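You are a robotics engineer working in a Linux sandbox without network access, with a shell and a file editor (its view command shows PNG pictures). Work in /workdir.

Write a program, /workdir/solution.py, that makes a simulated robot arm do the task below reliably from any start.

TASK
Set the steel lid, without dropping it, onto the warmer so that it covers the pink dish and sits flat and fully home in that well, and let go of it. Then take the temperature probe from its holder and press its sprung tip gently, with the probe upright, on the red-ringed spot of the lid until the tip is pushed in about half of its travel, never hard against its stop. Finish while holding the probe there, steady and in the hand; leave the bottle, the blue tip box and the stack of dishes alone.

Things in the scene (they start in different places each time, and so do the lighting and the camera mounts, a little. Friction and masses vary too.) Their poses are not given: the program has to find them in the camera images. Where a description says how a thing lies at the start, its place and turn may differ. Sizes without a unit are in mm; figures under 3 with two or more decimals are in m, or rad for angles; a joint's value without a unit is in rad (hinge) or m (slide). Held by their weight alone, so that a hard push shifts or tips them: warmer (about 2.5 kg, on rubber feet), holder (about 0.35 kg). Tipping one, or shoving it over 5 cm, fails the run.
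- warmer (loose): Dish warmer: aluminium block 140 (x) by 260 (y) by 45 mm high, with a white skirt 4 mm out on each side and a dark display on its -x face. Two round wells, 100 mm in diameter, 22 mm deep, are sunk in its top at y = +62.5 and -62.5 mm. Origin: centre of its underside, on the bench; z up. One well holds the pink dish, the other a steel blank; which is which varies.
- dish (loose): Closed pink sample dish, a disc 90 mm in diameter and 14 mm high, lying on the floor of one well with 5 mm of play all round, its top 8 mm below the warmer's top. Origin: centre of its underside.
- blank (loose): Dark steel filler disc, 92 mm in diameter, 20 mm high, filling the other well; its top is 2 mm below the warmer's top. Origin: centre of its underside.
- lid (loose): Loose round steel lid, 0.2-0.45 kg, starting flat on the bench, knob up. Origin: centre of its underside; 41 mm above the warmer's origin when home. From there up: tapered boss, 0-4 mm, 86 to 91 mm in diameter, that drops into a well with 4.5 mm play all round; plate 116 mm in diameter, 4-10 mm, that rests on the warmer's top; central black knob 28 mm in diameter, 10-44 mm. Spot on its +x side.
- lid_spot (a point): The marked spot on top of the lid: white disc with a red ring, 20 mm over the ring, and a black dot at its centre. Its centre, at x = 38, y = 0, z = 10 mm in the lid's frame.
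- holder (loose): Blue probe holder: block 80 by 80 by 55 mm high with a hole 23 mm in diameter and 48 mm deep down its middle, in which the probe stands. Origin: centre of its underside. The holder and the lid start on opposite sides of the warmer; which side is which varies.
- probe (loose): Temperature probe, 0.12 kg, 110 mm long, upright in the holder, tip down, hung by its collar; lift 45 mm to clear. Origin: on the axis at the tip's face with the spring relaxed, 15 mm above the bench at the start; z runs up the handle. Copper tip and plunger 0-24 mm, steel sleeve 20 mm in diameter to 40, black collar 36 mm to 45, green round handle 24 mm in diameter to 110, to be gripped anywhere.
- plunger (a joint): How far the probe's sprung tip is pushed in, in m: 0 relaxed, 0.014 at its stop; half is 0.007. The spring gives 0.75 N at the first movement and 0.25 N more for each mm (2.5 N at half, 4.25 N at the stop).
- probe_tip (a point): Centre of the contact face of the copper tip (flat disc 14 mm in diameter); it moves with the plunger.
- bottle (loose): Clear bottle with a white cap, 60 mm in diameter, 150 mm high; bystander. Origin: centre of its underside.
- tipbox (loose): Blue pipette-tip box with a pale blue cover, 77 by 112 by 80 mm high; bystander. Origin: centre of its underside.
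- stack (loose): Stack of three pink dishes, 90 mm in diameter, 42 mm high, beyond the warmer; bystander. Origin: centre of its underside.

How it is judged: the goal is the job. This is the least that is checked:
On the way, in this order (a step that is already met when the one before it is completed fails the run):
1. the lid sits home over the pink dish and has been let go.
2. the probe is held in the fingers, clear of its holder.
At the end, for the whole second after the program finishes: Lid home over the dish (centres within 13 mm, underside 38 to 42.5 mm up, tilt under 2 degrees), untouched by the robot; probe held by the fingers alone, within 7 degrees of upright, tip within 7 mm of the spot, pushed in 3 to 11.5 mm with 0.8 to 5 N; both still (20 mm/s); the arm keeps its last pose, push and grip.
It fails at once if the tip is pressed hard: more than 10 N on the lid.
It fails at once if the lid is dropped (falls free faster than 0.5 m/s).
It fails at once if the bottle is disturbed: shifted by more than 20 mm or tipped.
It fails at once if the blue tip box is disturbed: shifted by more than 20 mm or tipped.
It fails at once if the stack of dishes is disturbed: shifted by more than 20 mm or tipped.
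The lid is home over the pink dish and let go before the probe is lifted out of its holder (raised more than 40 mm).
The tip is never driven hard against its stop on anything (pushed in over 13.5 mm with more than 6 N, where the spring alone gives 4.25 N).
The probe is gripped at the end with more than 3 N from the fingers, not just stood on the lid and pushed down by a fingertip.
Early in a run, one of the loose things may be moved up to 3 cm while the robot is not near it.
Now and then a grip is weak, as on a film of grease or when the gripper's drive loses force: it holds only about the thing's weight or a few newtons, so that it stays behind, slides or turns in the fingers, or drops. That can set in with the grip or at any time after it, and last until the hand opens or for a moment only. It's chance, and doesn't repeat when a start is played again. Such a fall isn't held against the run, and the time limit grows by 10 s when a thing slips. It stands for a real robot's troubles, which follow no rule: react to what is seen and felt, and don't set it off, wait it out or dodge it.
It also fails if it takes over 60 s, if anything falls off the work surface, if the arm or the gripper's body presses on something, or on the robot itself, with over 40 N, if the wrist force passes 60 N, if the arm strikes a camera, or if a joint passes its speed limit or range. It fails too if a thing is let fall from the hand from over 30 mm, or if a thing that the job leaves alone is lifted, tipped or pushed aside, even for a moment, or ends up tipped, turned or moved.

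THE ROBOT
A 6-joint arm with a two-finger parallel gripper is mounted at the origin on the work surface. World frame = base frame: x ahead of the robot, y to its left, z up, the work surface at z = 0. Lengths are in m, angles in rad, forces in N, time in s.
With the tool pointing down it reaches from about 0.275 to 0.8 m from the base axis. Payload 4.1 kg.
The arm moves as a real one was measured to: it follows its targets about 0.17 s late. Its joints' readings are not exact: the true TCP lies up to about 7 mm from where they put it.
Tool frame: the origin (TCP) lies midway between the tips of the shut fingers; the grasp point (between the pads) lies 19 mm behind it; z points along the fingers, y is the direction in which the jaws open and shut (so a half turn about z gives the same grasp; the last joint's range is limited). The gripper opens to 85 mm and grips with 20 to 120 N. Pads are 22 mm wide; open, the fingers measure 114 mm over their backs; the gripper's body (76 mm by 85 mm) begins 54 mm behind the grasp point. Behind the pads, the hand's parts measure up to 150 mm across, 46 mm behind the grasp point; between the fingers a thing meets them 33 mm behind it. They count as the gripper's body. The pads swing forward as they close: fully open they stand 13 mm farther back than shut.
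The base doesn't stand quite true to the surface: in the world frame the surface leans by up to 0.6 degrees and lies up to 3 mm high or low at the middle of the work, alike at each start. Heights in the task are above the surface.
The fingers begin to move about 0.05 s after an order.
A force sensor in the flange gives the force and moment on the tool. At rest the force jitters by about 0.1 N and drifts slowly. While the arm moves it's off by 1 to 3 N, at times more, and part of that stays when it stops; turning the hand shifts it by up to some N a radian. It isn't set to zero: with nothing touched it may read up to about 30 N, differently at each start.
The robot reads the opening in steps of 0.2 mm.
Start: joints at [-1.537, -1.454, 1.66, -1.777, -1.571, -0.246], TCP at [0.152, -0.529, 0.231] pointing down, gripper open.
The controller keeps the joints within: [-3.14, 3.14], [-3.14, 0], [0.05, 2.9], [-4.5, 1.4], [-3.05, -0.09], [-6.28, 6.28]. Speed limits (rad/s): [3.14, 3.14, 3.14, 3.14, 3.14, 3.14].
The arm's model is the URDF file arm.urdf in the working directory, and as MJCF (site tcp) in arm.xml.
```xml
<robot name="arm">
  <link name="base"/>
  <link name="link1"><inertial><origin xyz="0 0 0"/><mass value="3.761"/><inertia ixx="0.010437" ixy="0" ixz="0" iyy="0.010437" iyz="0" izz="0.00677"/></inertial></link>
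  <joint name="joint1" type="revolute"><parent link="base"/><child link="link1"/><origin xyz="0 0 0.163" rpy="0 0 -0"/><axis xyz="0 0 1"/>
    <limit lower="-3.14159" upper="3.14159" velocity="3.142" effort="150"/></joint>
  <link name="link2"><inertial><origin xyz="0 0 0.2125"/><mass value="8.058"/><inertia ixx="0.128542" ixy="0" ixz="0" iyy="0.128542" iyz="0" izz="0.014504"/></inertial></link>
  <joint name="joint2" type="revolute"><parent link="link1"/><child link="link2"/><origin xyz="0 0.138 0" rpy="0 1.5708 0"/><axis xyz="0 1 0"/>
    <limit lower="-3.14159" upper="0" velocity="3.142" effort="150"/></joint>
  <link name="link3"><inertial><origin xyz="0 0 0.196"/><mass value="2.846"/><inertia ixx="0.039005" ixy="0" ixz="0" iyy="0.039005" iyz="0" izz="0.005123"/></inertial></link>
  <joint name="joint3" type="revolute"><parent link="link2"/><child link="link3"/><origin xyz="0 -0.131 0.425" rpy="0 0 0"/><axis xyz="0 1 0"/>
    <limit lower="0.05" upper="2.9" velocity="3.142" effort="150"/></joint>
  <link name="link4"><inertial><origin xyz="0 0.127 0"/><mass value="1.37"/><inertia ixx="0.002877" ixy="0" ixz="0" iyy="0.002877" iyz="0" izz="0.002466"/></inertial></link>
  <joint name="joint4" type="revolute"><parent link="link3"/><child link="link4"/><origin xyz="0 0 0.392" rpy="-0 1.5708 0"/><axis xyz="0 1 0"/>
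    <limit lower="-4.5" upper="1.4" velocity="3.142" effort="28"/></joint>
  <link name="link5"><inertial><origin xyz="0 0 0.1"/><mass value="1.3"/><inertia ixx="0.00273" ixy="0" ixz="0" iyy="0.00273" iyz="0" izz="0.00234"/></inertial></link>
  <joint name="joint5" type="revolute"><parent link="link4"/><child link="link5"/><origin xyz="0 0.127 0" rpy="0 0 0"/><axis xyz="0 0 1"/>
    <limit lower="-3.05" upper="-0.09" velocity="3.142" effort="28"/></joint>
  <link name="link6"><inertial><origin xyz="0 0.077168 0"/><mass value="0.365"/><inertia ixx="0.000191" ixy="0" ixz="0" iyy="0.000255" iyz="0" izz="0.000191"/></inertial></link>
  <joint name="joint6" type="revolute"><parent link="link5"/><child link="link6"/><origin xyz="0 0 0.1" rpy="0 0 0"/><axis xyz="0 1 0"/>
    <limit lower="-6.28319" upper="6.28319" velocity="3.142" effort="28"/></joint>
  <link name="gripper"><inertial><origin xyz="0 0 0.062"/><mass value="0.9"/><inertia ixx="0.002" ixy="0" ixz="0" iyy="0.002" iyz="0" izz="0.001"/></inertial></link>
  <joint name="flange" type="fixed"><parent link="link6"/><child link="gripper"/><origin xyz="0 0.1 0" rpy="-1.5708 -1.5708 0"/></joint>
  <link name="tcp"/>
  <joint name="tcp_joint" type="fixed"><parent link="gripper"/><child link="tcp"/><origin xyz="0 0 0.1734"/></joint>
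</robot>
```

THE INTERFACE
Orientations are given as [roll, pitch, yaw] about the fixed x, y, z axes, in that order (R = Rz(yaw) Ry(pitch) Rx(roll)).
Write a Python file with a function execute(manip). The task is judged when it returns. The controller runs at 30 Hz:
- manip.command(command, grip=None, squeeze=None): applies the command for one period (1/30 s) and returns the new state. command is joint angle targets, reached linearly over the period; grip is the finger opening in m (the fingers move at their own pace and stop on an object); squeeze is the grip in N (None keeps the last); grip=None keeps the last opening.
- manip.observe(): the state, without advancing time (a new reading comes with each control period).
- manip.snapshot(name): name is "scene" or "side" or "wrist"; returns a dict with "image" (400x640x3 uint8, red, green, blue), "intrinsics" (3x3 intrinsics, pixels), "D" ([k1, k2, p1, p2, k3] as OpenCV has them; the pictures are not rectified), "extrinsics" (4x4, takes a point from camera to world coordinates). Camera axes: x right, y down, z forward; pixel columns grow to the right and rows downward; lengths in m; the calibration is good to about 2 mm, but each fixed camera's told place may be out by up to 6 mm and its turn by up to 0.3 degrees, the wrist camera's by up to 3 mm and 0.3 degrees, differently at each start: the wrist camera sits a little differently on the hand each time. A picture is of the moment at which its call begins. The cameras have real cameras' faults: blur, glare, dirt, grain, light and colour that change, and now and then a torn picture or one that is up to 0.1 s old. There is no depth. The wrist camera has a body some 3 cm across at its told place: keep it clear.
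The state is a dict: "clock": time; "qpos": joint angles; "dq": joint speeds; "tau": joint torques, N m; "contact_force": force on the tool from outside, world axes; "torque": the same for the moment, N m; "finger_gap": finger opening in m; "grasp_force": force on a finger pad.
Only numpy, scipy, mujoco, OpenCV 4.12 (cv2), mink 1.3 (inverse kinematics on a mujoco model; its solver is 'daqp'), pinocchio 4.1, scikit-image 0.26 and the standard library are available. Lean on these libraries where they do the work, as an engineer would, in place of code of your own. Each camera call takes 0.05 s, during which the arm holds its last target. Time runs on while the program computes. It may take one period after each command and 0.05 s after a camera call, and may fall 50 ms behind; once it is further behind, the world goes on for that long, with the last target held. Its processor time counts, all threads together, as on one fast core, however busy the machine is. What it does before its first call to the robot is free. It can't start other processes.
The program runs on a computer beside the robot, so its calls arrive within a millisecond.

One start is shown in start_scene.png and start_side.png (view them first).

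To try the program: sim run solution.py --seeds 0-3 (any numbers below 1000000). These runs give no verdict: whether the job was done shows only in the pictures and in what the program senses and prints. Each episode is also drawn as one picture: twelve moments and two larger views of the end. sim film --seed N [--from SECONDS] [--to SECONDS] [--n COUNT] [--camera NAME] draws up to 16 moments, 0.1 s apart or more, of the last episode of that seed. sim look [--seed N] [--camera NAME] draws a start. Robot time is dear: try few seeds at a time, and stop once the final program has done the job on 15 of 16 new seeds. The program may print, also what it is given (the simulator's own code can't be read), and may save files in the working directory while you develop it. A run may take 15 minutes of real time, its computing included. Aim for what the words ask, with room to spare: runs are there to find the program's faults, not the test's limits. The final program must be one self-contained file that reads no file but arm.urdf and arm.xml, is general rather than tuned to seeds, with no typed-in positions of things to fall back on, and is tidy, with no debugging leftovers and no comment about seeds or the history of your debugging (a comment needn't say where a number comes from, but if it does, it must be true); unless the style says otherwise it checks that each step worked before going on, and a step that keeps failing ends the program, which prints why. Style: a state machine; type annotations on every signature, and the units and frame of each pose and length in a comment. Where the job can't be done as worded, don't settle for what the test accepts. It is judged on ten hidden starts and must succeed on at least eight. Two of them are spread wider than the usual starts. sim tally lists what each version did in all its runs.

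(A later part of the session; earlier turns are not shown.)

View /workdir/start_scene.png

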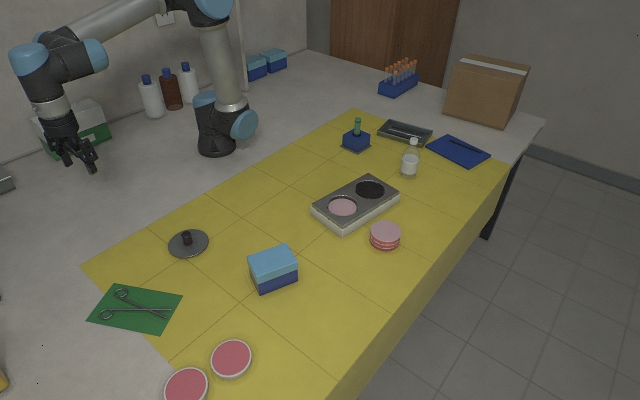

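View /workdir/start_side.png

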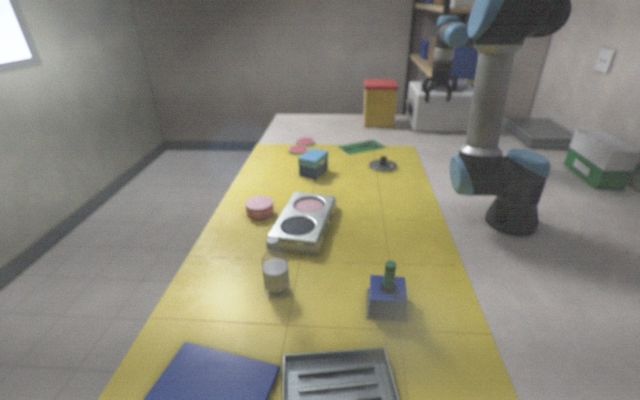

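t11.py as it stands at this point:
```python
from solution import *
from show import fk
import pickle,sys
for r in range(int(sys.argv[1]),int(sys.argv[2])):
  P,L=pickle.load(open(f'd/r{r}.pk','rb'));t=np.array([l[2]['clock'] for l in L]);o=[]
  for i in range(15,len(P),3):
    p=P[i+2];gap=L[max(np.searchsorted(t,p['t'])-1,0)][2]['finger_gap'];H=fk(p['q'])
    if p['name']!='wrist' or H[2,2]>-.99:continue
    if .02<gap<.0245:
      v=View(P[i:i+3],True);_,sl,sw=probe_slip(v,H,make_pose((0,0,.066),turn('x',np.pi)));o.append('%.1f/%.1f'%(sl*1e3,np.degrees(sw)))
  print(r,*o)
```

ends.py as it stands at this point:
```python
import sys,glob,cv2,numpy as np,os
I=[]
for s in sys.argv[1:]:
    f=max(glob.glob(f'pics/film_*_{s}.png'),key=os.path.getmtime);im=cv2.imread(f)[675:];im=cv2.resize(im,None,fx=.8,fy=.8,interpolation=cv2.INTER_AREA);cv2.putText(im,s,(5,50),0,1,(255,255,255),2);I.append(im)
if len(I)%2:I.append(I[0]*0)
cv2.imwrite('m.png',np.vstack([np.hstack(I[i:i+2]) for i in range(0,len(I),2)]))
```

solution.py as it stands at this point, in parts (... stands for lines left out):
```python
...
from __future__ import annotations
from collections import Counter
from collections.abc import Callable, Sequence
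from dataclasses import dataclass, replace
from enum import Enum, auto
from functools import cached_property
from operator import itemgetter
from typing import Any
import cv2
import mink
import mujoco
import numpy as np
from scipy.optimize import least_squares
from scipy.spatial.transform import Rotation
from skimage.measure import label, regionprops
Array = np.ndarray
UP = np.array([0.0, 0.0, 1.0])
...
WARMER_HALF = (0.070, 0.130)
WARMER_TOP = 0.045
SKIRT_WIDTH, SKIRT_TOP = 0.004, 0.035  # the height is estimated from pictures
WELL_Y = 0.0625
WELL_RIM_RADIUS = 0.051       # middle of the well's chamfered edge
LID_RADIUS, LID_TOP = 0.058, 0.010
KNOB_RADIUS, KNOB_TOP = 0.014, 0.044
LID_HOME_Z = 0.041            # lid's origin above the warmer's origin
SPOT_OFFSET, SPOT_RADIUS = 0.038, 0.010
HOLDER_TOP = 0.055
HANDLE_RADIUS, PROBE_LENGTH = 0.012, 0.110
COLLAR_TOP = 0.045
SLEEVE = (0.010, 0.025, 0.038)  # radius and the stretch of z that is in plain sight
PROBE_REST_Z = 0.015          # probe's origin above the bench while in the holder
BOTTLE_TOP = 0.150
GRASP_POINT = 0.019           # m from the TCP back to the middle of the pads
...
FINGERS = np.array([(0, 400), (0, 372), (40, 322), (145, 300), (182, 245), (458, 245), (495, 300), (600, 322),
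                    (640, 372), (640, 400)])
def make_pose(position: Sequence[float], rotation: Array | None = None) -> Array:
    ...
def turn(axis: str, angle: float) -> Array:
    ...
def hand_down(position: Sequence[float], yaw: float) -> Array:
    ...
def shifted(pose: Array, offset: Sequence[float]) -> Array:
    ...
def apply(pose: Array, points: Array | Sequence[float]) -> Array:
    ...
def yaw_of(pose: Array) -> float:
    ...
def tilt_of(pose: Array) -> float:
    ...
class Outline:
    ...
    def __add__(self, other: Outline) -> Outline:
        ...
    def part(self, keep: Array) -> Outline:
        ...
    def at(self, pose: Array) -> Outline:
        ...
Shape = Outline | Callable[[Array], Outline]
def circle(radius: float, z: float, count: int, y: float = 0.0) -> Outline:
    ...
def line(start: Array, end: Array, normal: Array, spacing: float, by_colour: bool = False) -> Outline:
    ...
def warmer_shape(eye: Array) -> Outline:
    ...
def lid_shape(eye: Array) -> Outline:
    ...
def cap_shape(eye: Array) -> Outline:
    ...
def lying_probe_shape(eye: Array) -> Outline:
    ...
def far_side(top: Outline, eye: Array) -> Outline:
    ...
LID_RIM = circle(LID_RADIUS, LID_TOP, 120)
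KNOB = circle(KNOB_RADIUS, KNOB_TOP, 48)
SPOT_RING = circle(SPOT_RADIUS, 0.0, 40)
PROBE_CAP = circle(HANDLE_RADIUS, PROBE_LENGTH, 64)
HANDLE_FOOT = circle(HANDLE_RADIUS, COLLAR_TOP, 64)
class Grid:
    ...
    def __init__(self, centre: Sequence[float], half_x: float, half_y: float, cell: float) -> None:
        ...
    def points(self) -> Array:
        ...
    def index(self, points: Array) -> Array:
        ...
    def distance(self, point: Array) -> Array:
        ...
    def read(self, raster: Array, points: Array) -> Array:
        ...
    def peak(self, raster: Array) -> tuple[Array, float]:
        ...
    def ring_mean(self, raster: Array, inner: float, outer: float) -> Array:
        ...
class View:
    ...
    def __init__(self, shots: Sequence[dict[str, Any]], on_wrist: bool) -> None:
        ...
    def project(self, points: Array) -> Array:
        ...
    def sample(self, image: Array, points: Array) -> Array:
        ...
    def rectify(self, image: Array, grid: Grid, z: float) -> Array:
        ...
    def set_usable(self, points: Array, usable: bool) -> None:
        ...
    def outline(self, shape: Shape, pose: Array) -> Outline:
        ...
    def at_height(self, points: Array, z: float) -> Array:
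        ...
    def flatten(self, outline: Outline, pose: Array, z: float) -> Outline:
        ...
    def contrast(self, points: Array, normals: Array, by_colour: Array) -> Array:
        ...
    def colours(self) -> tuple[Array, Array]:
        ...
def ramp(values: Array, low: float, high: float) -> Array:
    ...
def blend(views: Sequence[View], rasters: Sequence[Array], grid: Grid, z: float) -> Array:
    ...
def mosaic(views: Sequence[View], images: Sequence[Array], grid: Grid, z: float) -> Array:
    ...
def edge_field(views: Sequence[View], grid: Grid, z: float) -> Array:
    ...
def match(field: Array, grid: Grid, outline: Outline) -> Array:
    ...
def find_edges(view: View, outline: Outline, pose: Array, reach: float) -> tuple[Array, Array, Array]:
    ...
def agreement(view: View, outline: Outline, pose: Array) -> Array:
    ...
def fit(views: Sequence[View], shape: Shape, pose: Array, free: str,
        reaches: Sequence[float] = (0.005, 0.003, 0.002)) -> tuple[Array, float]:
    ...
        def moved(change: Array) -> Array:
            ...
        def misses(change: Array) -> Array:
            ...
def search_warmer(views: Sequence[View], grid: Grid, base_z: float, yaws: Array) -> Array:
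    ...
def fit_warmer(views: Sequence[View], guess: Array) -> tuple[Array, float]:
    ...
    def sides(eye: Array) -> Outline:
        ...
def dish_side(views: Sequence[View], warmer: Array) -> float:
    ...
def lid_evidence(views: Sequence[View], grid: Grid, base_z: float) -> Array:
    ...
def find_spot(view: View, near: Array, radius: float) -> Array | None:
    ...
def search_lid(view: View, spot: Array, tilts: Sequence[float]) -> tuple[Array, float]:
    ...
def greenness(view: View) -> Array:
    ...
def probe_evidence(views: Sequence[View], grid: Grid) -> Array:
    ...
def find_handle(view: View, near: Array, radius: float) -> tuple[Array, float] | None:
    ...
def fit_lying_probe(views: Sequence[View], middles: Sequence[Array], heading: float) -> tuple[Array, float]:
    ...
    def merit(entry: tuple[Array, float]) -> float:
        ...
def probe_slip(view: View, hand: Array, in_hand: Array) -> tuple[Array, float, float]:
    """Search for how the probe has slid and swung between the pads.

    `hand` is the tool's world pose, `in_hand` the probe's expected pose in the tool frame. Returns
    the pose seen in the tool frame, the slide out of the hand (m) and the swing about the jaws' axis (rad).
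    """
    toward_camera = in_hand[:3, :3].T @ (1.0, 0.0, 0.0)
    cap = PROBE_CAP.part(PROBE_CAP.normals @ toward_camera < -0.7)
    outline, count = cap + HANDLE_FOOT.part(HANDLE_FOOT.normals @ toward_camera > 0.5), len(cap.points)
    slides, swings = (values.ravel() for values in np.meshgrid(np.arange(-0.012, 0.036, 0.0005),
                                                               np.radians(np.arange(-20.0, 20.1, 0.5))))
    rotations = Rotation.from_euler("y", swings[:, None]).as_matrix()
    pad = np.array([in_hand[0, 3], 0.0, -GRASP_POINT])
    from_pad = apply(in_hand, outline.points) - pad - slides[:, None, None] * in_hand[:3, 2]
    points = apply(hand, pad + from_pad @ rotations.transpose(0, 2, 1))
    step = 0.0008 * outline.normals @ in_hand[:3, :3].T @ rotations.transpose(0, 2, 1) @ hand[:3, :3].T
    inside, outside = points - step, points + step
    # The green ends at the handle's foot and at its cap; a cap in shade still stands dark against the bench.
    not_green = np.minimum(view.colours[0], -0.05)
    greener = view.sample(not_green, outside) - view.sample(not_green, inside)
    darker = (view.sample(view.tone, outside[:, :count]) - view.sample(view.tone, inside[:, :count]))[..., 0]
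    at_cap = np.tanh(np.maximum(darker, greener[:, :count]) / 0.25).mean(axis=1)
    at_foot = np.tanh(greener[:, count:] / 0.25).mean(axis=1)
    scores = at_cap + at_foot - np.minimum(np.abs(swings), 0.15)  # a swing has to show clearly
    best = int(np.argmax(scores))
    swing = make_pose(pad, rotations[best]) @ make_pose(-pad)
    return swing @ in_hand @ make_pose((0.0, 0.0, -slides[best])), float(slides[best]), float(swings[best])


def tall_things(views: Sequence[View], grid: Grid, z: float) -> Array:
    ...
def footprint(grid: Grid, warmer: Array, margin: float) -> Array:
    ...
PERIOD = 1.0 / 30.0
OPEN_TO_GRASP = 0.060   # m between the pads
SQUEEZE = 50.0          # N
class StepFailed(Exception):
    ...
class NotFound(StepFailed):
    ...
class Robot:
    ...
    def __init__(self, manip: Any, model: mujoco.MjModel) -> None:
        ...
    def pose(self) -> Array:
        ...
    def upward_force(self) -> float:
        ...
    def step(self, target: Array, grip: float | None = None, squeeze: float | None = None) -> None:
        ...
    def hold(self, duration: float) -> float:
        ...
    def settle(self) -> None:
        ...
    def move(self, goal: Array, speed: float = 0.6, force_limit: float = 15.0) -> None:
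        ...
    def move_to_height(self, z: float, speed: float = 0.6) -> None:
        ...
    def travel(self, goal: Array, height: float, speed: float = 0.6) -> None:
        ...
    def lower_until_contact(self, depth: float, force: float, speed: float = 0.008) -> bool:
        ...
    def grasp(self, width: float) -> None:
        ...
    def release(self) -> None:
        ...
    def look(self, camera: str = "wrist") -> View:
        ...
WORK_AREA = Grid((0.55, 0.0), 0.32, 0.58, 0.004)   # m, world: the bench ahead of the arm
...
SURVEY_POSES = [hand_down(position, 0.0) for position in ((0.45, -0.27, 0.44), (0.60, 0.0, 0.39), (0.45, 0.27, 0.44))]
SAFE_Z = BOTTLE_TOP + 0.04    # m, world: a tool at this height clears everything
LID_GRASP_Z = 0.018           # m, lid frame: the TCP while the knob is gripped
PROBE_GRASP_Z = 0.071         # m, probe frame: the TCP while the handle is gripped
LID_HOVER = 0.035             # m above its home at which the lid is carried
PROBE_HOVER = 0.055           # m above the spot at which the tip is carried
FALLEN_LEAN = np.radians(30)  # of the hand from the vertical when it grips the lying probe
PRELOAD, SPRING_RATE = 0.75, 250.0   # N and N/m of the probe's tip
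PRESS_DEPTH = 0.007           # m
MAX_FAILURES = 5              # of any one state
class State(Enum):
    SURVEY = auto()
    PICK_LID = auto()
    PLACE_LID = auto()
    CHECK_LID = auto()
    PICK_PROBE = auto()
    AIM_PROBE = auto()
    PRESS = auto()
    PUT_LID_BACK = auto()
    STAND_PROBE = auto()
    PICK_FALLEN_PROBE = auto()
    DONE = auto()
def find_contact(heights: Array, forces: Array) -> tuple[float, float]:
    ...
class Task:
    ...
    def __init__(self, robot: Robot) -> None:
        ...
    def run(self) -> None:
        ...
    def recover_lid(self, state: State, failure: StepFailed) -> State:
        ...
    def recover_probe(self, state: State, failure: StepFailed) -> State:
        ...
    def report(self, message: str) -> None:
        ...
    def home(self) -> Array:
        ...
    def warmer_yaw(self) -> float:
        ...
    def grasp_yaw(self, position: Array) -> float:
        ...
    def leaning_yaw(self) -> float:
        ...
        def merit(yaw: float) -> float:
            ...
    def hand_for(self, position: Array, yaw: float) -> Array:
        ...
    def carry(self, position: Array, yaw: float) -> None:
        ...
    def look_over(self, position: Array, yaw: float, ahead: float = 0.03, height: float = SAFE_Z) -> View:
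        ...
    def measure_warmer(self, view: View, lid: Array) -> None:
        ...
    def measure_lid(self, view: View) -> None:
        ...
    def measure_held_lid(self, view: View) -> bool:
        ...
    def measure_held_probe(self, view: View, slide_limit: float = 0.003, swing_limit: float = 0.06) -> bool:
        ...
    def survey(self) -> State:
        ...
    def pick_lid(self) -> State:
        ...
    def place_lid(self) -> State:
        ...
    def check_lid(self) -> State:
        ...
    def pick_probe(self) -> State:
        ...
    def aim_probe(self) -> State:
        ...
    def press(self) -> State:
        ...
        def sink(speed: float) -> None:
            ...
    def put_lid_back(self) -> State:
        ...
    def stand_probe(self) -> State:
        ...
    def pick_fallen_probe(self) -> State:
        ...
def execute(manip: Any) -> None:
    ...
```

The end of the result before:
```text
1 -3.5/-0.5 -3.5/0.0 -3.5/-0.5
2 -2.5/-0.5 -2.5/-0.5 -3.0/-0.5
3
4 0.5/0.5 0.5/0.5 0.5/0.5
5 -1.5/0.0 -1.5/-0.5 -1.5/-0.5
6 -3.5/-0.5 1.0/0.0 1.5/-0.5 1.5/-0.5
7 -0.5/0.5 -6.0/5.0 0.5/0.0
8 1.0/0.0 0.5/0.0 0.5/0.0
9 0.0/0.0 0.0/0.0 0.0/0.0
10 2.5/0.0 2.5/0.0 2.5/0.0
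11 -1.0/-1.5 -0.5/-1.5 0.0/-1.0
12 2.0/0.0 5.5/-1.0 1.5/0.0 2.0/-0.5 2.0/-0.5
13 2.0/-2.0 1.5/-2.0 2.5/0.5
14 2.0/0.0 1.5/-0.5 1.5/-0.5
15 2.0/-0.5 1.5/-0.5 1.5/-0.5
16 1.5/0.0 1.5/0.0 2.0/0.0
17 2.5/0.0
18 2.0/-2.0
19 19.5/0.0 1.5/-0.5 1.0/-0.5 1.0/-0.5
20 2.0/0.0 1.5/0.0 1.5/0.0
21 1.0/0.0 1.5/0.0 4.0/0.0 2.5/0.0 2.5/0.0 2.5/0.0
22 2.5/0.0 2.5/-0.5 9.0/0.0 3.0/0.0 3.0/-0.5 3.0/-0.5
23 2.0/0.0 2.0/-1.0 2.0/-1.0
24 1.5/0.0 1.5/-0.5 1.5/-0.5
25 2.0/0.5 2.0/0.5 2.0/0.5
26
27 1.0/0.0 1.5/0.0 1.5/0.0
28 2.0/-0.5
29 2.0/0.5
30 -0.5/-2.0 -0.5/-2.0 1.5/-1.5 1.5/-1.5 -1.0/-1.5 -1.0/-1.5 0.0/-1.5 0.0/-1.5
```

```bash
cd /workdir; sed -i 's/np.minimum(np.abs(swings), 0.15)  # a swing/np.minimum(3.0 * np.abs(swings), 0.35)  # a swing/' solution.py; python3 t11.py 6 14; python3 t11.py 19 23; awk 'length>120{print FILENAME": "FNR}' solution.py
{ cat solution.py wrap.py; sed -n '/^_pl=Task/,$p' st4.py; } > st5.py; sed -i 's/-.078\*out+(0,0,.06)/-.088*out+(0,0,.047)/' st5.py; sim run st5.py --seeds 21 | grep -v drawn; cat solution.py wrap.py > dev.py;  sim run dev.py --seeds 24 | grep -v drawn
```

```text
6 -4.0/0.0 1.0/0.0 1.0/0.0 1.5/-0.5
7 -0.5/0.5 -6.5/4.5 0.5/0.0
8 1.0/0.0 0.5/0.0 0.5/0.0
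9 0.0/0.0 0.0/0.0 0.0/0.0
10 2.5/0.0 2.5/0.0 2.5/0.0
11 -0.5/-0.5 0.0/-0.5 0.0/-0.5
12 2.0/0.0 5.5/-1.0 1.5/0.0 2.0/-0.5 2.0/-0.5
13 2.0/-1.5 2.0/0.0 2.5/0.0
19 19.5/0.0 1.5/-0.5 1.0/0.0 1.0/0.0
20 2.0/0.0 1.5/0.0 1.5/0.0
21 1.0/0.0 1.5/0.0 4.0/0.0 2.5/0.0 2.5/0.0 2.5/0.0
22 2.5/0.0 2.0/0.0 9.0/0.0 3.0/0.0 3.0/0.0 3.0/-0.5
seed 21: ran (46.61 s, 1.41 s of it while the program computed)
  peaks (forces smoothed over 0.04 s; joint_speed as a share of its limit): {'wrist_N': 18.85, 'joint_speed': 0.54}
  printed:
      0.0 s  SURVEY
      5.4 s  PICK_LID
       lid [ 0.4335  0.1978 -0.0015] 0.0
     10.3 s  PICK_LID failed: the grip has gone weak
     10.3 s  PUT_LID_BACK
     11.8 s  PICK_LID
       lid [ 0.434   0.1984 -0.0018] 0.0
     16.2 s  PLACE_LID
    STAGED
     19.6 s  PLACE_LID failed: staged
     19.6 s  PICK_LID
       lid [ 0.4903 -0.015  -0.0077] 0.0
       lid [ 0.4925 -0.0154 -0.0008] 0.0
     25.7 s  PLACE_LID
     30.6 s  CHECK_LID
       lid [0.6574 0.0125 0.0432] 0.0
     31.9 s  the lid is home, 0.6 mm off the well's centre
     31.9 s  PICK_PROBE
     37.1 s  AIM_PROBE
     40.0 s  PRESS
     45.3 s  the tip is 6.9 mm in, with 2.3 N; it first touched -0.6 mm from where the camera put the lid
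     45.3 s  DONE
    rec 31
1 run
seed 24: ran (33.14 s, 1.11 s of it while the program computed)
  peaks (forces smoothed over 0.04 s; joint_speed as a share of its limit): {'wrist_N': 7.67, 'joint_speed': 0.36}
  printed:
      0.0 s  SURVEY
      5.4 s  PICK_LID
     11.5 s  PLACE_LID
     18.5 s  CHECK_LID
     19.7 s  the lid is home, 0.9 mm off the well's centre
     19.7 s  PICK_PROBE
     24.6 s  AIM_PROBE
     27.1 s  PRESS
     31.8 s  the tip is 6.9 mm in, with 2.4 N; it first touched +0.9 mm from where the camera put the lid
     31.8 s  DONE
    rec 32
1 run
```

```bash
cd /workdir; python3 - <<'E'
s=open('solution.py').read()
a=s.index('    not_green = np.minimum');b=s.index('    scores = at_cap')
s=s[:a]+'''    def rise(image: Array) -> Array:
        """How much `image` rises outward across the outline, for each trial and point."""
        return view.sample(image, outside) - view.sample(image, inside)

    at_cap = np.maximum(-rise(greenness(view)), np.tanh(rise(view.tone)[..., 0] / 0.25))[:, :count].mean(axis=1)
    at_foot = np.tanh(rise(np.minimum(view.colours[0], -0.05)) / 0.25)[:, count:].mean(axis=1)
'''+s[b:]
c="    # The green ends at the handle's foot and at its cap; a cap in shade still stands dark against the bench.\n"
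s=s.replace(c,"\n").replace("    at_cap = np.maximum",c+"    at_cap = np.maximum")
open('solution.py','w').write(s)
E
python3 t11.py 1 33; sed -n '/^def probe_slip/,/^def tall/p' solution.py; python3 -m pyflakes solution.py 2>&1 | head
```

```text
1 -3.5/0.0 -3.5/0.0 -3.5/0.0
2 -3.0/0.0 -3.5/0.0 -3.5/0.0
3
4 0.5/0.5 1.0/0.0 1.0/0.0
5 -1.0/0.0 -1.0/-0.5 -1.0/-0.5
6 -3.0/-0.5 0.5/0.0 1.0/0.0 0.5/0.0
7 -0.5/0.5 -0.5/0.5 -1.5/0.5
8 0.5/0.0 0.5/0.0 0.5/0.0
9 0.0/0.0 0.0/0.0 0.0/0.0
10 2.0/0.0 2.0/0.0 2.0/0.0
11 -0.5/-0.5 -0.5/-1.0 0.0/-0.5
12 2.0/0.0 5.5/-1.0 2.0/0.0 1.5/0.0 1.5/-0.5
13 1.5/-1.5 2.0/0.0 2.5/0.0
14 2.0/0.0 2.0/0.0 1.5/0.0
15 2.0/0.0 1.5/0.0 2.5/-0.5
16 2.0/0.0 2.0/0.0 1.5/0.0
17 2.0/0.0
18 1.5/-1.5
19 19.5/0.0 1.5/0.0 2.0/-0.5 2.0/-0.5
20 2.0/0.0 1.5/0.0 1.5/0.0
21 1.5/0.0 1.5/0.0 3.5/0.0 2.5/0.0 2.5/0.0 2.0/0.0
22 2.0/0.0 2.0/0.0 8.5/0.0 2.5/0.0 2.5/0.0 2.5/-0.5
23 2.0/0.0 2.0/0.0 2.0/-0.5
24 1.5/0.0 1.5/0.0 1.5/0.0
25 2.0/0.5 2.0/0.5 2.0/0.5
26
27 1.0/0.0 1.0/0.0 1.0/0.0
28 1.5/-0.5
29 2.5/0.0
30 -0.5/-1.5 -0.5/-1.5 1.5/-1.5 1.5/-1.5 -1.0/-1.5 -1.0/-1.5 0.0/-1.5 0.0/-1.0
31 3.5/0.0 3.5/-0.5 3.5/-0.5
32 0.5/-1.5 0.5/-0.5 0.0/-2.0
def probe_slip(view: View, hand: Array, in_hand: Array) -> tuple[Array, float, float]:
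    """Search for how the probe has slid and swung between the pads.

    `hand` is the tool's world pose, `in_hand` the probe's expected pose in the tool frame. Returns
    the pose seen in the tool frame, the slide out of the hand (m) and the swing about the jaws' axis (rad).
    """
    toward_camera = in_hand[:3, :3].T @ (1.0, 0.0, 0.0)
    cap = PROBE_CAP.part(PROBE_CAP.normals @ toward_camera < -0.7)
    outline, count = cap + HANDLE_FOOT.part(HANDLE_FOOT.normals @ toward_camera > 0.5), len(cap.points)
    slides, swings = (values.ravel() for values in np.meshgrid(np.arange(-0.012, 0.036, 0.0005),
                                                               np.radians(np.arange(-20.0, 20.1, 0.5))))
    rotations = Rotation.from_euler("y", swings[:, None]).as_matrix()
    pad = np.array([in_hand[0, 3], 0.0, -GRASP_POINT])
    from_pad = apply(in_hand, outline.points) - pad - slides[:, None, None] * in_hand[:3, 2]
    points = apply(hand, pad + from_pad @ rotations.transpose(0, 2, 1))
    step = 0.0008 * outline.normals @ in_hand[:3, :3].T @ rotations.transpose(0, 2, 1) @ hand[:3, :3].T
    inside, outside = points - step, points + step

    def rise(image: Array) -> Array:
        """How much `image` rises outward across the outline, for each trial and point."""
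        return view.sample(image, outside) - view.sample(image, inside)

    # The green ends at the handle's foot and at its cap; a cap in shade still stands dark against the bench.
    at_cap = np.maximum(-rise(greenness(view)), np.tanh(rise(view.tone)[..., 0] / 0.25))[:, :count].mean(axis=1)
    at_foot = np.tanh(rise(np.minimum(view.colours[0], -0.05)) / 0.25)[:, count:].mean(axis=1)
    scores = at_cap + at_foot - np.minimum(3.0 * np.abs(swings), 0.35)  # a swing has to show clearly
    best = int(np.argmax(scores))
    swing = make_pose(pad, rotations[best]) @ make_pose(-pad)
    return swing @ in_hand @ make_pose((0.0, 0.0, -slides[best])), float(slides[best]), float(swings[best])


def tall_things(views: Sequence[View], grid: Grid, z: float) -> Array:
```

```bash
cd /workdir; python3 - <<'E'
import ast,re
s=open('solution.py').read();t=ast.parse(s)
names={n.id for n in ast.walk(t) if isinstance(n,ast.Name) and isinstance(n.ctx,ast.Store) and n.id.isupper()}|{n.name for n in ast.walk(t) if isinstance(n,(ast.FunctionDef,ast.ClassDef))}|{a.asname or a.name for n in ast.walk(t) if isinstance(n,(ast.Import,ast.ImportFrom)) for a in n.names}
print('unused',[n for n in names if len(re.findall(r'\b'+n+r'\b',s))<2])
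print('unannotated',[n.name for n in ast.walk(t) if isinstance(n,ast.FunctionDef) and (n.returns is None or any(a.annotation is None and a.arg!='self' for a in n.args.args))])
E
md5sum solution.py; sim run solution.py --seeds 100-107 | grep -v -e drawn -e printed | grep -E "seed|peaks|failed|home|tip|giving|Error|DONE"; python3 ends.py 100 101 102 103 104 105 106 107
```

View /workdir/m.png

```text
unused ['__add__', 'execute', 'annotations']
unannotated []
750d6cf5b9e12ebe7ad8d18c04bfb459  solution.py
seed 100: ran (33.45 s, 0.98 s of it while the program computed)
  peaks (forces smoothed over 0.04 s; joint_speed as a share of its limit): {'wrist_N': 7.14, 'joint_speed': 0.33}
     20.3 s  the lid is home, 1.4 mm off the well's centre
     32.1 s  the tip is 6.9 mm in, with 2.3 N; it first touched +0.9 mm from where the camera put the lid
     32.1 s  DONE
seed 101: ran (40.31 s, 0.91 s of it while the program computed)
  peaks (forces smoothed over 0.04 s; joint_speed as a share of its limit): {'wrist_N': 17.55, 'joint_speed': 0.52}
     10.5 s  PLACE_LID failed: the grip has gone weak
     25.3 s  the lid is home, 2.7 mm off the well's centre
     39.0 s  the tip is 6.8 mm in, with 2.7 N; it first touched +0.9 mm from where the camera put the lid
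     39.0 s  DONE
seed 102: ran (37.51 s, 0.49 s of it while the program computed)
  peaks (forces smoothed over 0.04 s; joint_speed as a share of its limit): {'wrist_N': 11.01, 'joint_speed': 0.35}
     18.4 s  the lid is home, 1.0 mm off the well's centre
     22.8 s  PICK_PROBE failed: the grip has gone weak
     36.2 s  the tip is 6.9 mm in, with 2.6 N; it first touched +0.7 mm from where the camera put the lid
     36.2 s  DONE
seed 103: ran (36.88 s, 0.87 s of it while the program computed)
  peaks (forces smoothed over 0.04 s; joint_speed as a share of its limit): {'wrist_N': 13.81, 'joint_speed': 0.44}
     10.5 s  PICK_LID failed: the grip has gone weak
     23.6 s  the lid is home, 0.9 mm off the well's centre
     35.6 s  the tip is 6.9 mm in, with 2.1 N; it first touched +3.5 mm from where the camera put the lid
     35.6 s  DONE
seed 104: ran (34.17 s, 0.77 s of it while the program computed)
  peaks (forces smoothed over 0.04 s; joint_speed as a share of its limit): {'wrist_N': 7.62, 'joint_speed': 0.42}
     19.0 s  the lid is home, 0.8 mm off the well's centre
     32.9 s  the tip is 6.9 mm in, with 2.7 N; it first touched -0.6 mm from where the camera put the lid
     32.9 s  DONE
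seed 105: ran (30.66 s, 0.72 s of it while the program computed)
  peaks (forces smoothed over 0.04 s; joint_speed as a share of its limit): {'wrist_N': 10.55, 'joint_speed': 0.47}
     17.0 s  the lid is home, 1.2 mm off the well's centre
     29.4 s  the tip is 6.9 mm in, with 2.3 N; it first touched -0.0 mm from where the camera put the lid
     29.4 s  DONE
seed 106: ran (39.28 s, 0.69 s of it while the program computed)
  peaks (forces smoothed over 0.04 s; joint_speed as a share of its limit): {'wrist_N': 6.06, 'joint_speed': 0.47}
     19.4 s  the lid is home, 0.9 mm off the well's centre
     23.7 s  PICK_PROBE failed: the grip has gone weak
     38.0 s  the tip is 6.8 mm in, with 2.1 N; it first touched +0.7 mm from where the camera put the lid
     38.0 s  DONE
seed 107: ran (36.18 s, 0.87 s of it while the program computed)
  peaks (forces smoothed over 0.04 s; joint_speed as a share of its limit): {'wrist_N': 10.1, 'joint_speed': 0.51}
     17.0 s  the lid is home, 0.5 mm off the well's centre
     21.4 s  PICK_PROBE failed: the grip has gone weak
     34.9 s  the tip is 6.9 mm in, with 2.6 N; it first touched +2.2 mm from where the camera put the lid
     34.9 s  DONE
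```

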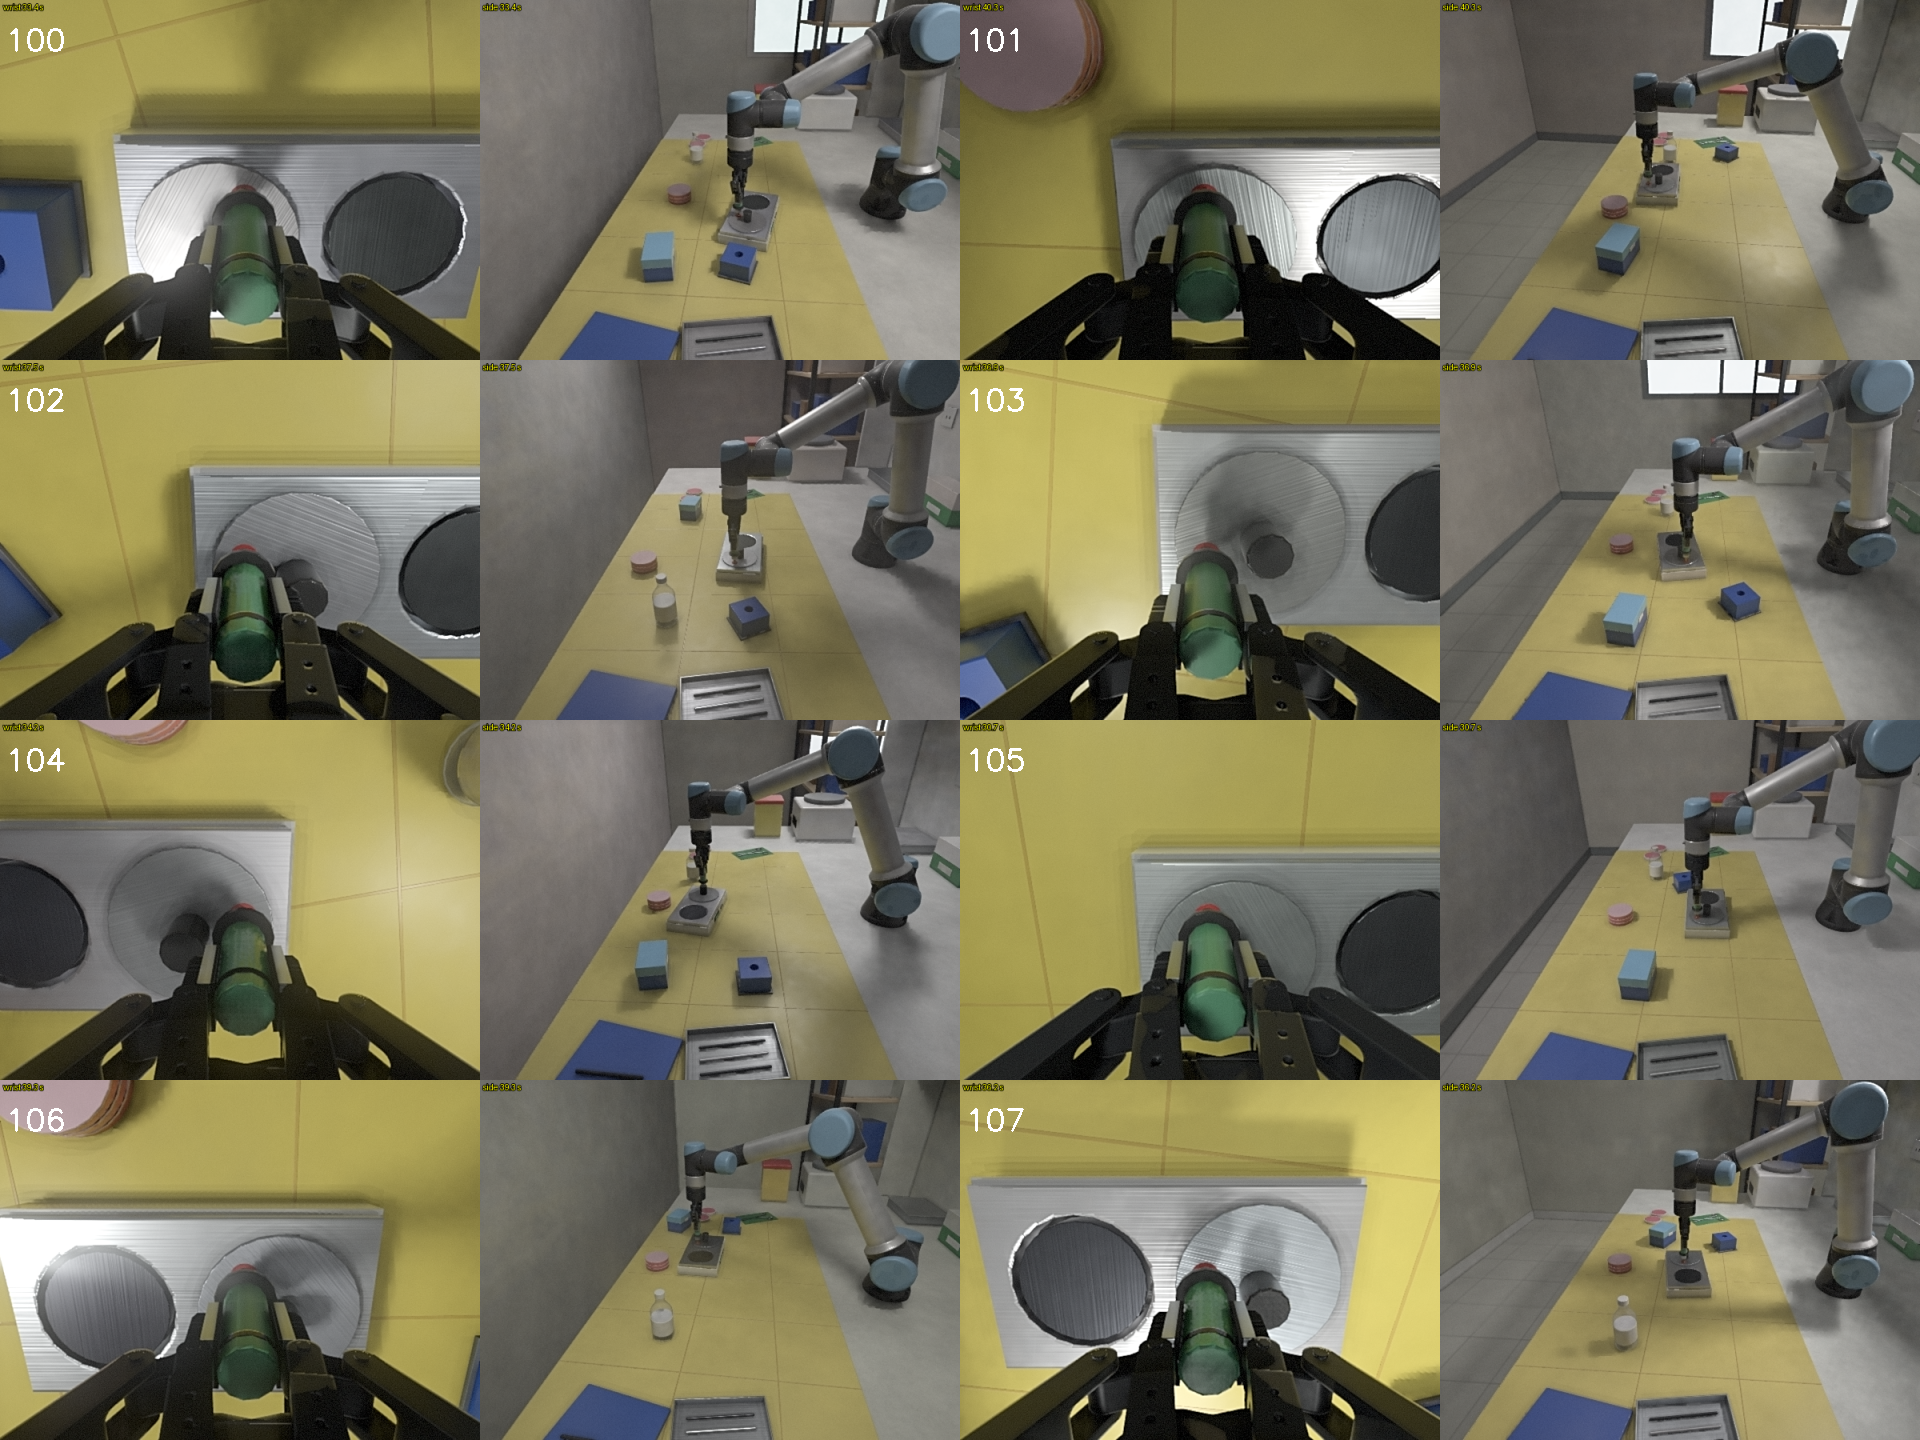

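```bash
cd /workdir; sim run solution.py --seeds 108-115 | grep -v -e drawn -e printed | grep -E "seed|peaks|failed|home|tip|giving|Error|DONE"; python3 ends.py 108 109 110 111 112 113 114 115; md5sum solution.py; sim tally
```

View /workdir/m.png

```text
seed 108: ran (32.25 s, 0.92 s of it while the program computed)
  peaks (forces smoothed over 0.04 s; joint_speed as a share of its limit): {'wrist_N': 8.44, 'joint_speed': 0.48}
     17.8 s  the lid is home, 0.6 mm off the well's centre
     30.9 s  the tip is 6.9 mm in, with 2.7 N; it first touched -1.2 mm from where the camera put the lid
     30.9 s  DONE
seed 109: ran (38.2 s, 0.78 s of it while the program computed)
  peaks (forces smoothed over 0.04 s; joint_speed as a share of its limit): {'wrist_N': 6.63, 'joint_speed': 0.4}
     17.3 s  the lid is home, 1.6 mm off the well's centre
     22.5 s  PICK_PROBE failed: the grip has gone weak
     36.9 s  the tip is 6.9 mm in, with 2.5 N; it first touched +1.6 mm from where the camera put the lid
     36.9 s  DONE
seed 110: ran (31.59 s, 0.86 s of it while the program computed)
  peaks (forces smoothed over 0.04 s; joint_speed as a share of its limit): {'wrist_N': 8.09, 'joint_speed': 0.43}
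     18.0 s  the lid is home, 0.4 mm off the well's centre
     30.3 s  the tip is 6.9 mm in, with 2.7 N; it first touched +2.7 mm from where the camera put the lid
     30.3 s  DONE
seed 111: ran (32.52 s, 1.02 s of it while the program computed)
  peaks (forces smoothed over 0.04 s; joint_speed as a share of its limit): {'wrist_N': 9.63, 'joint_speed': 0.37}
     19.3 s  the lid is home, 1.3 mm off the well's centre
     31.2 s  the tip is 7.0 mm in, with 2.6 N; it first touched +1.3 mm from where the camera put the lid
     31.2 s  DONE
seed 112: ran (32.72 s, 0.68 s of it while the program computed)
  peaks (forces smoothed over 0.04 s; joint_speed as a share of its limit): {'wrist_N': 6.55, 'joint_speed': 0.35}
     18.9 s  the lid is home, 1.5 mm off the well's centre
     31.4 s  the tip is 6.9 mm in, with 2.7 N; it first touched -0.1 mm from where the camera put the lid
     31.4 s  DONE
seed 113: ran (32.63 s, 0.5 s of it while the program computed)
  peaks (forces smoothed over 0.04 s; joint_speed as a share of its limit): {'wrist_N': 9.04, 'joint_speed': 0.41}
     18.4 s  the lid is home, 0.6 mm off the well's centre
     31.3 s  the tip is 6.9 mm in, with 2.5 N; it first touched +0.7 mm from where the camera put the lid
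     31.3 s  DONE
seed 114: ran (36.99 s, 0.56 s of it while the program computed)
  peaks (forces smoothed over 0.04 s; joint_speed as a share of its limit): {'wrist_N': 9.04, 'joint_speed': 0.73}
     22.2 s  the lid is home, 0.8 mm off the well's centre
     35.7 s  the tip is 6.9 mm in, with 2.3 N; it first touched +1.9 mm from where the camera put the lid
     35.7 s  DONE
seed 115: ran (31.97 s, 0.6 s of it while the program computed)
  peaks (forces smoothed over 0.04 s; joint_speed as a share of its limit): {'wrist_N': 11.1, 'joint_speed': 0.46}
     18.5 s  the lid is home, 1.0 mm off the well's centre
     30.7 s  the tip is 6.9 mm in, with 2.3 N; it first touched -0.2 mm from where the camera put the lid
     30.7 s  DONE
750d6cf5b9e12ebe7ad8d18c04bfb459  solution.py
versions 1-4: 15 runs
version 5, dev.py: 2 runs, on seeds 1-2; peak wrist force 13 N, highest fall 0 mm, largest shift of a thing to be left alone 0 mm
version 6, dev.py: 6 runs, on seeds 3-8; peak wrist force 64 N, highest fall 0 mm, largest shift of a thing to be left alone 2 mm
version 7, dev.py: 8 runs, on seeds 9-16; peak wrist force 11 N, highest fall 0 mm, largest shift of a thing to be left alone 0 mm
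version 8, st1.py: 2 runs, on seeds 12-13; peak wrist force 18 N, highest fall 90 mm, largest shift of a thing to be left alone 0 mm
version 9, st2.py: 2 runs, on seeds 14-15; peak wrist force 26 N, highest fall 10 mm, largest shift of a thing to be left alone 2 mm
version 10, st3.py: 2 runs, on seeds 16-17; peak wrist force 8 N, highest fall 4 mm, largest shift of a thing to be left alone 0 mm
version 11, st2.py: 3 runs, on seeds 18-20; peak wrist force 10 N, highest fall 105 mm, largest shift of a thing to be left alone 0 mm
version 12, st4.py: 2 runs, on seeds 21-22; peak wrist force 62 N, highest fall 8 mm, largest shift of a thing to be left alone 0 mm
version 13, st1.py: 3 runs, on seeds 23-25; peak wrist force 10 N, highest fall 96 mm, largest shift of a thing to be left alone 0 mm
version 14, st5.py: 1 runs, on seeds 21; peak wrist force 19 N, highest fall 6 mm, largest shift of a thing to be left alone 0 mm
version 15, dev.py: 1 runs, on seeds 24; peak wrist force 8 N, highest fall 0 mm, largest shift of a thing to be left alone 0 mm
version 16, solution.py as it stands: 16 runs, on seeds 100-115; peak wrist force 18 N, highest fall 0 mm, largest shift of a thing to be left alone 0 mm
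```

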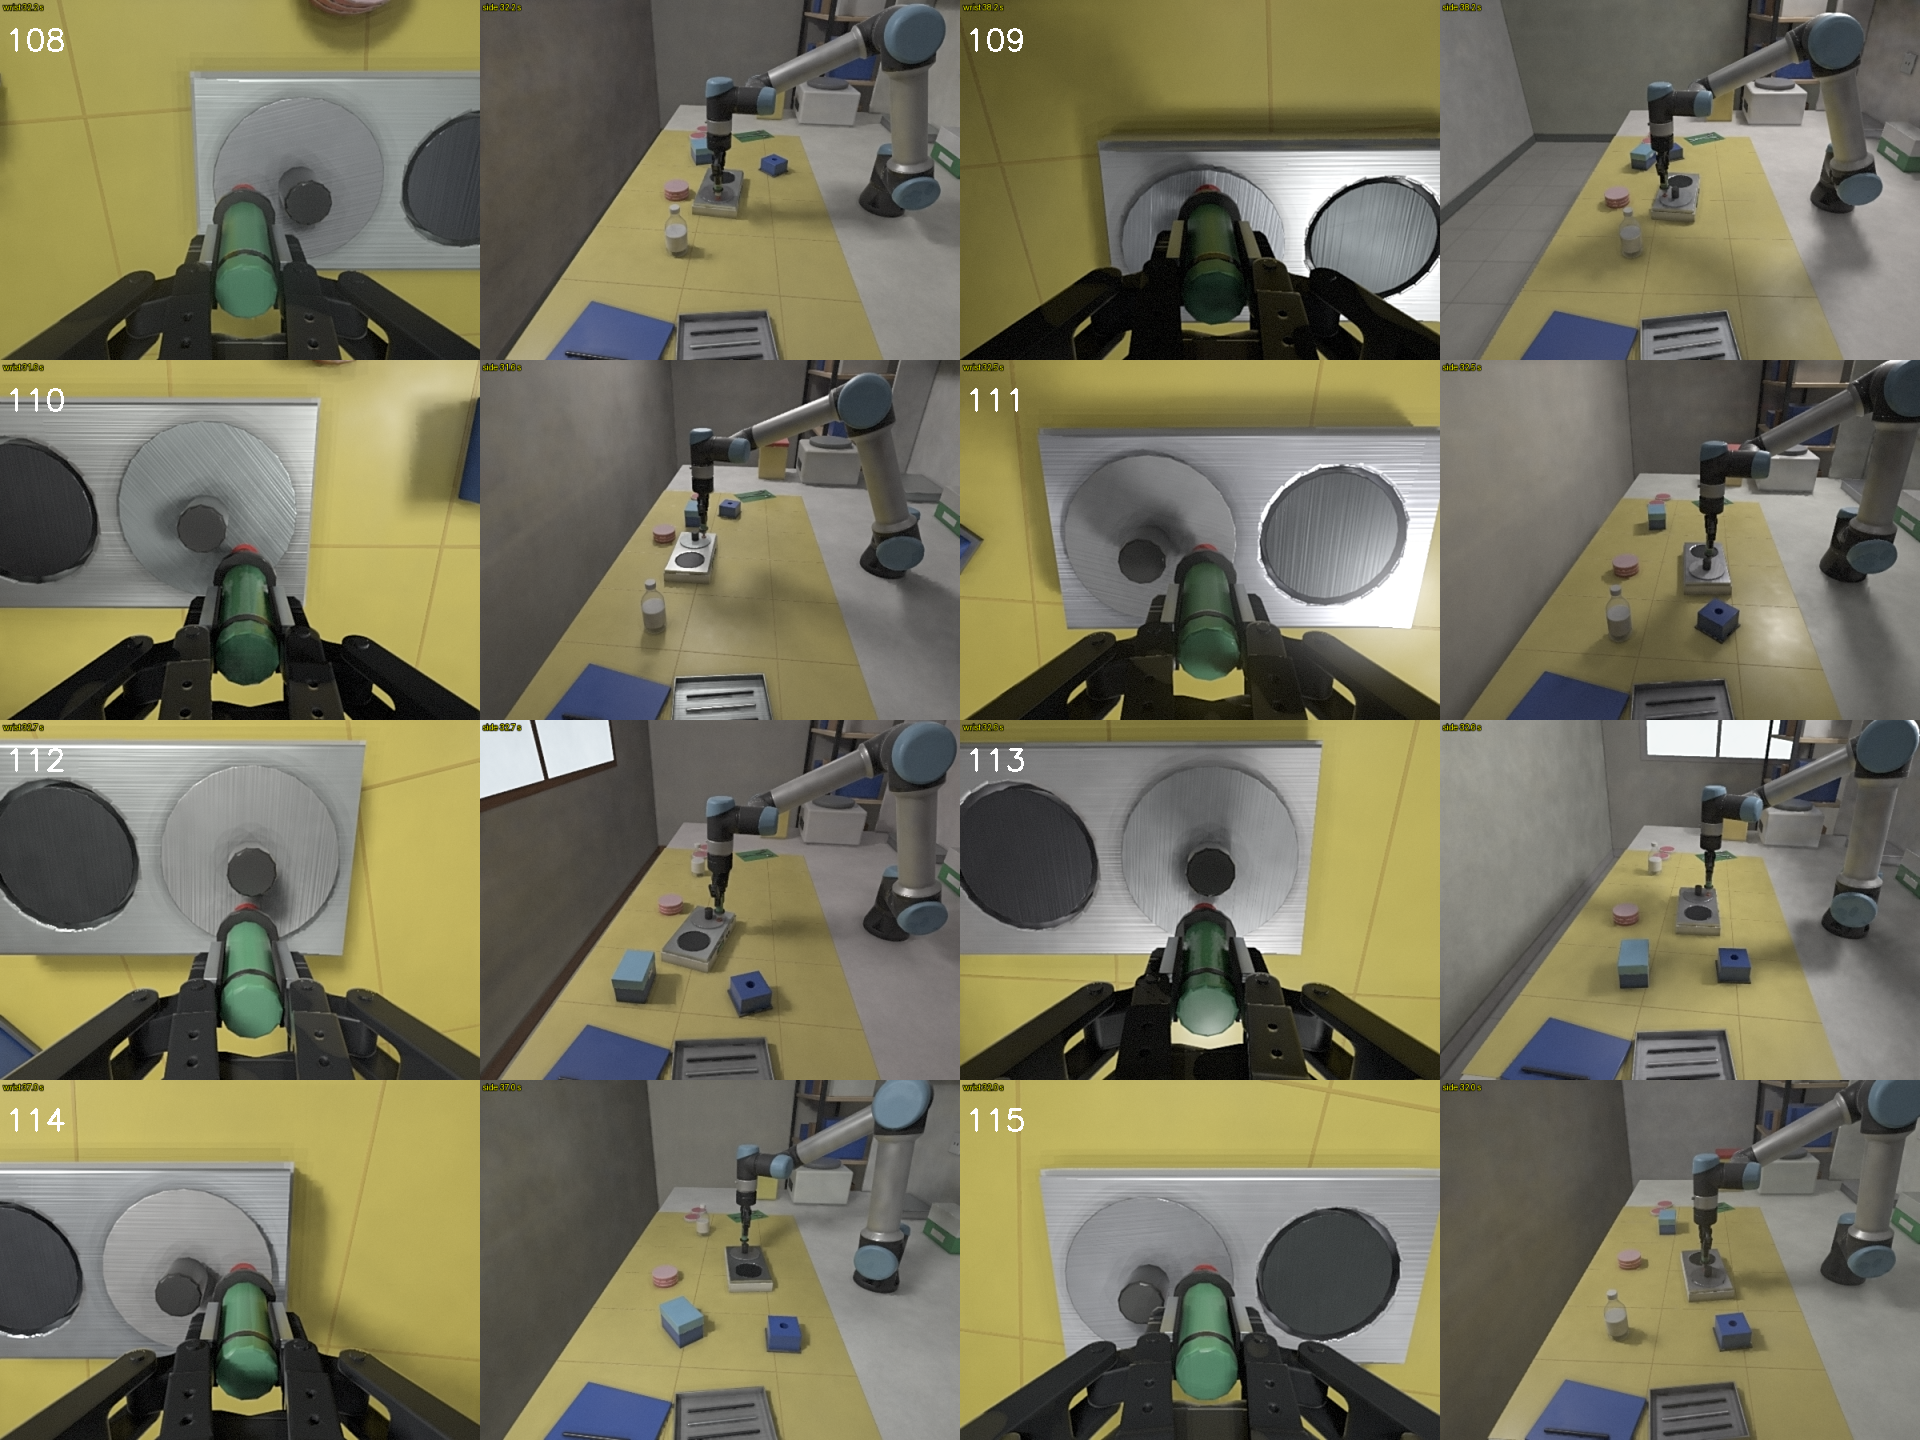

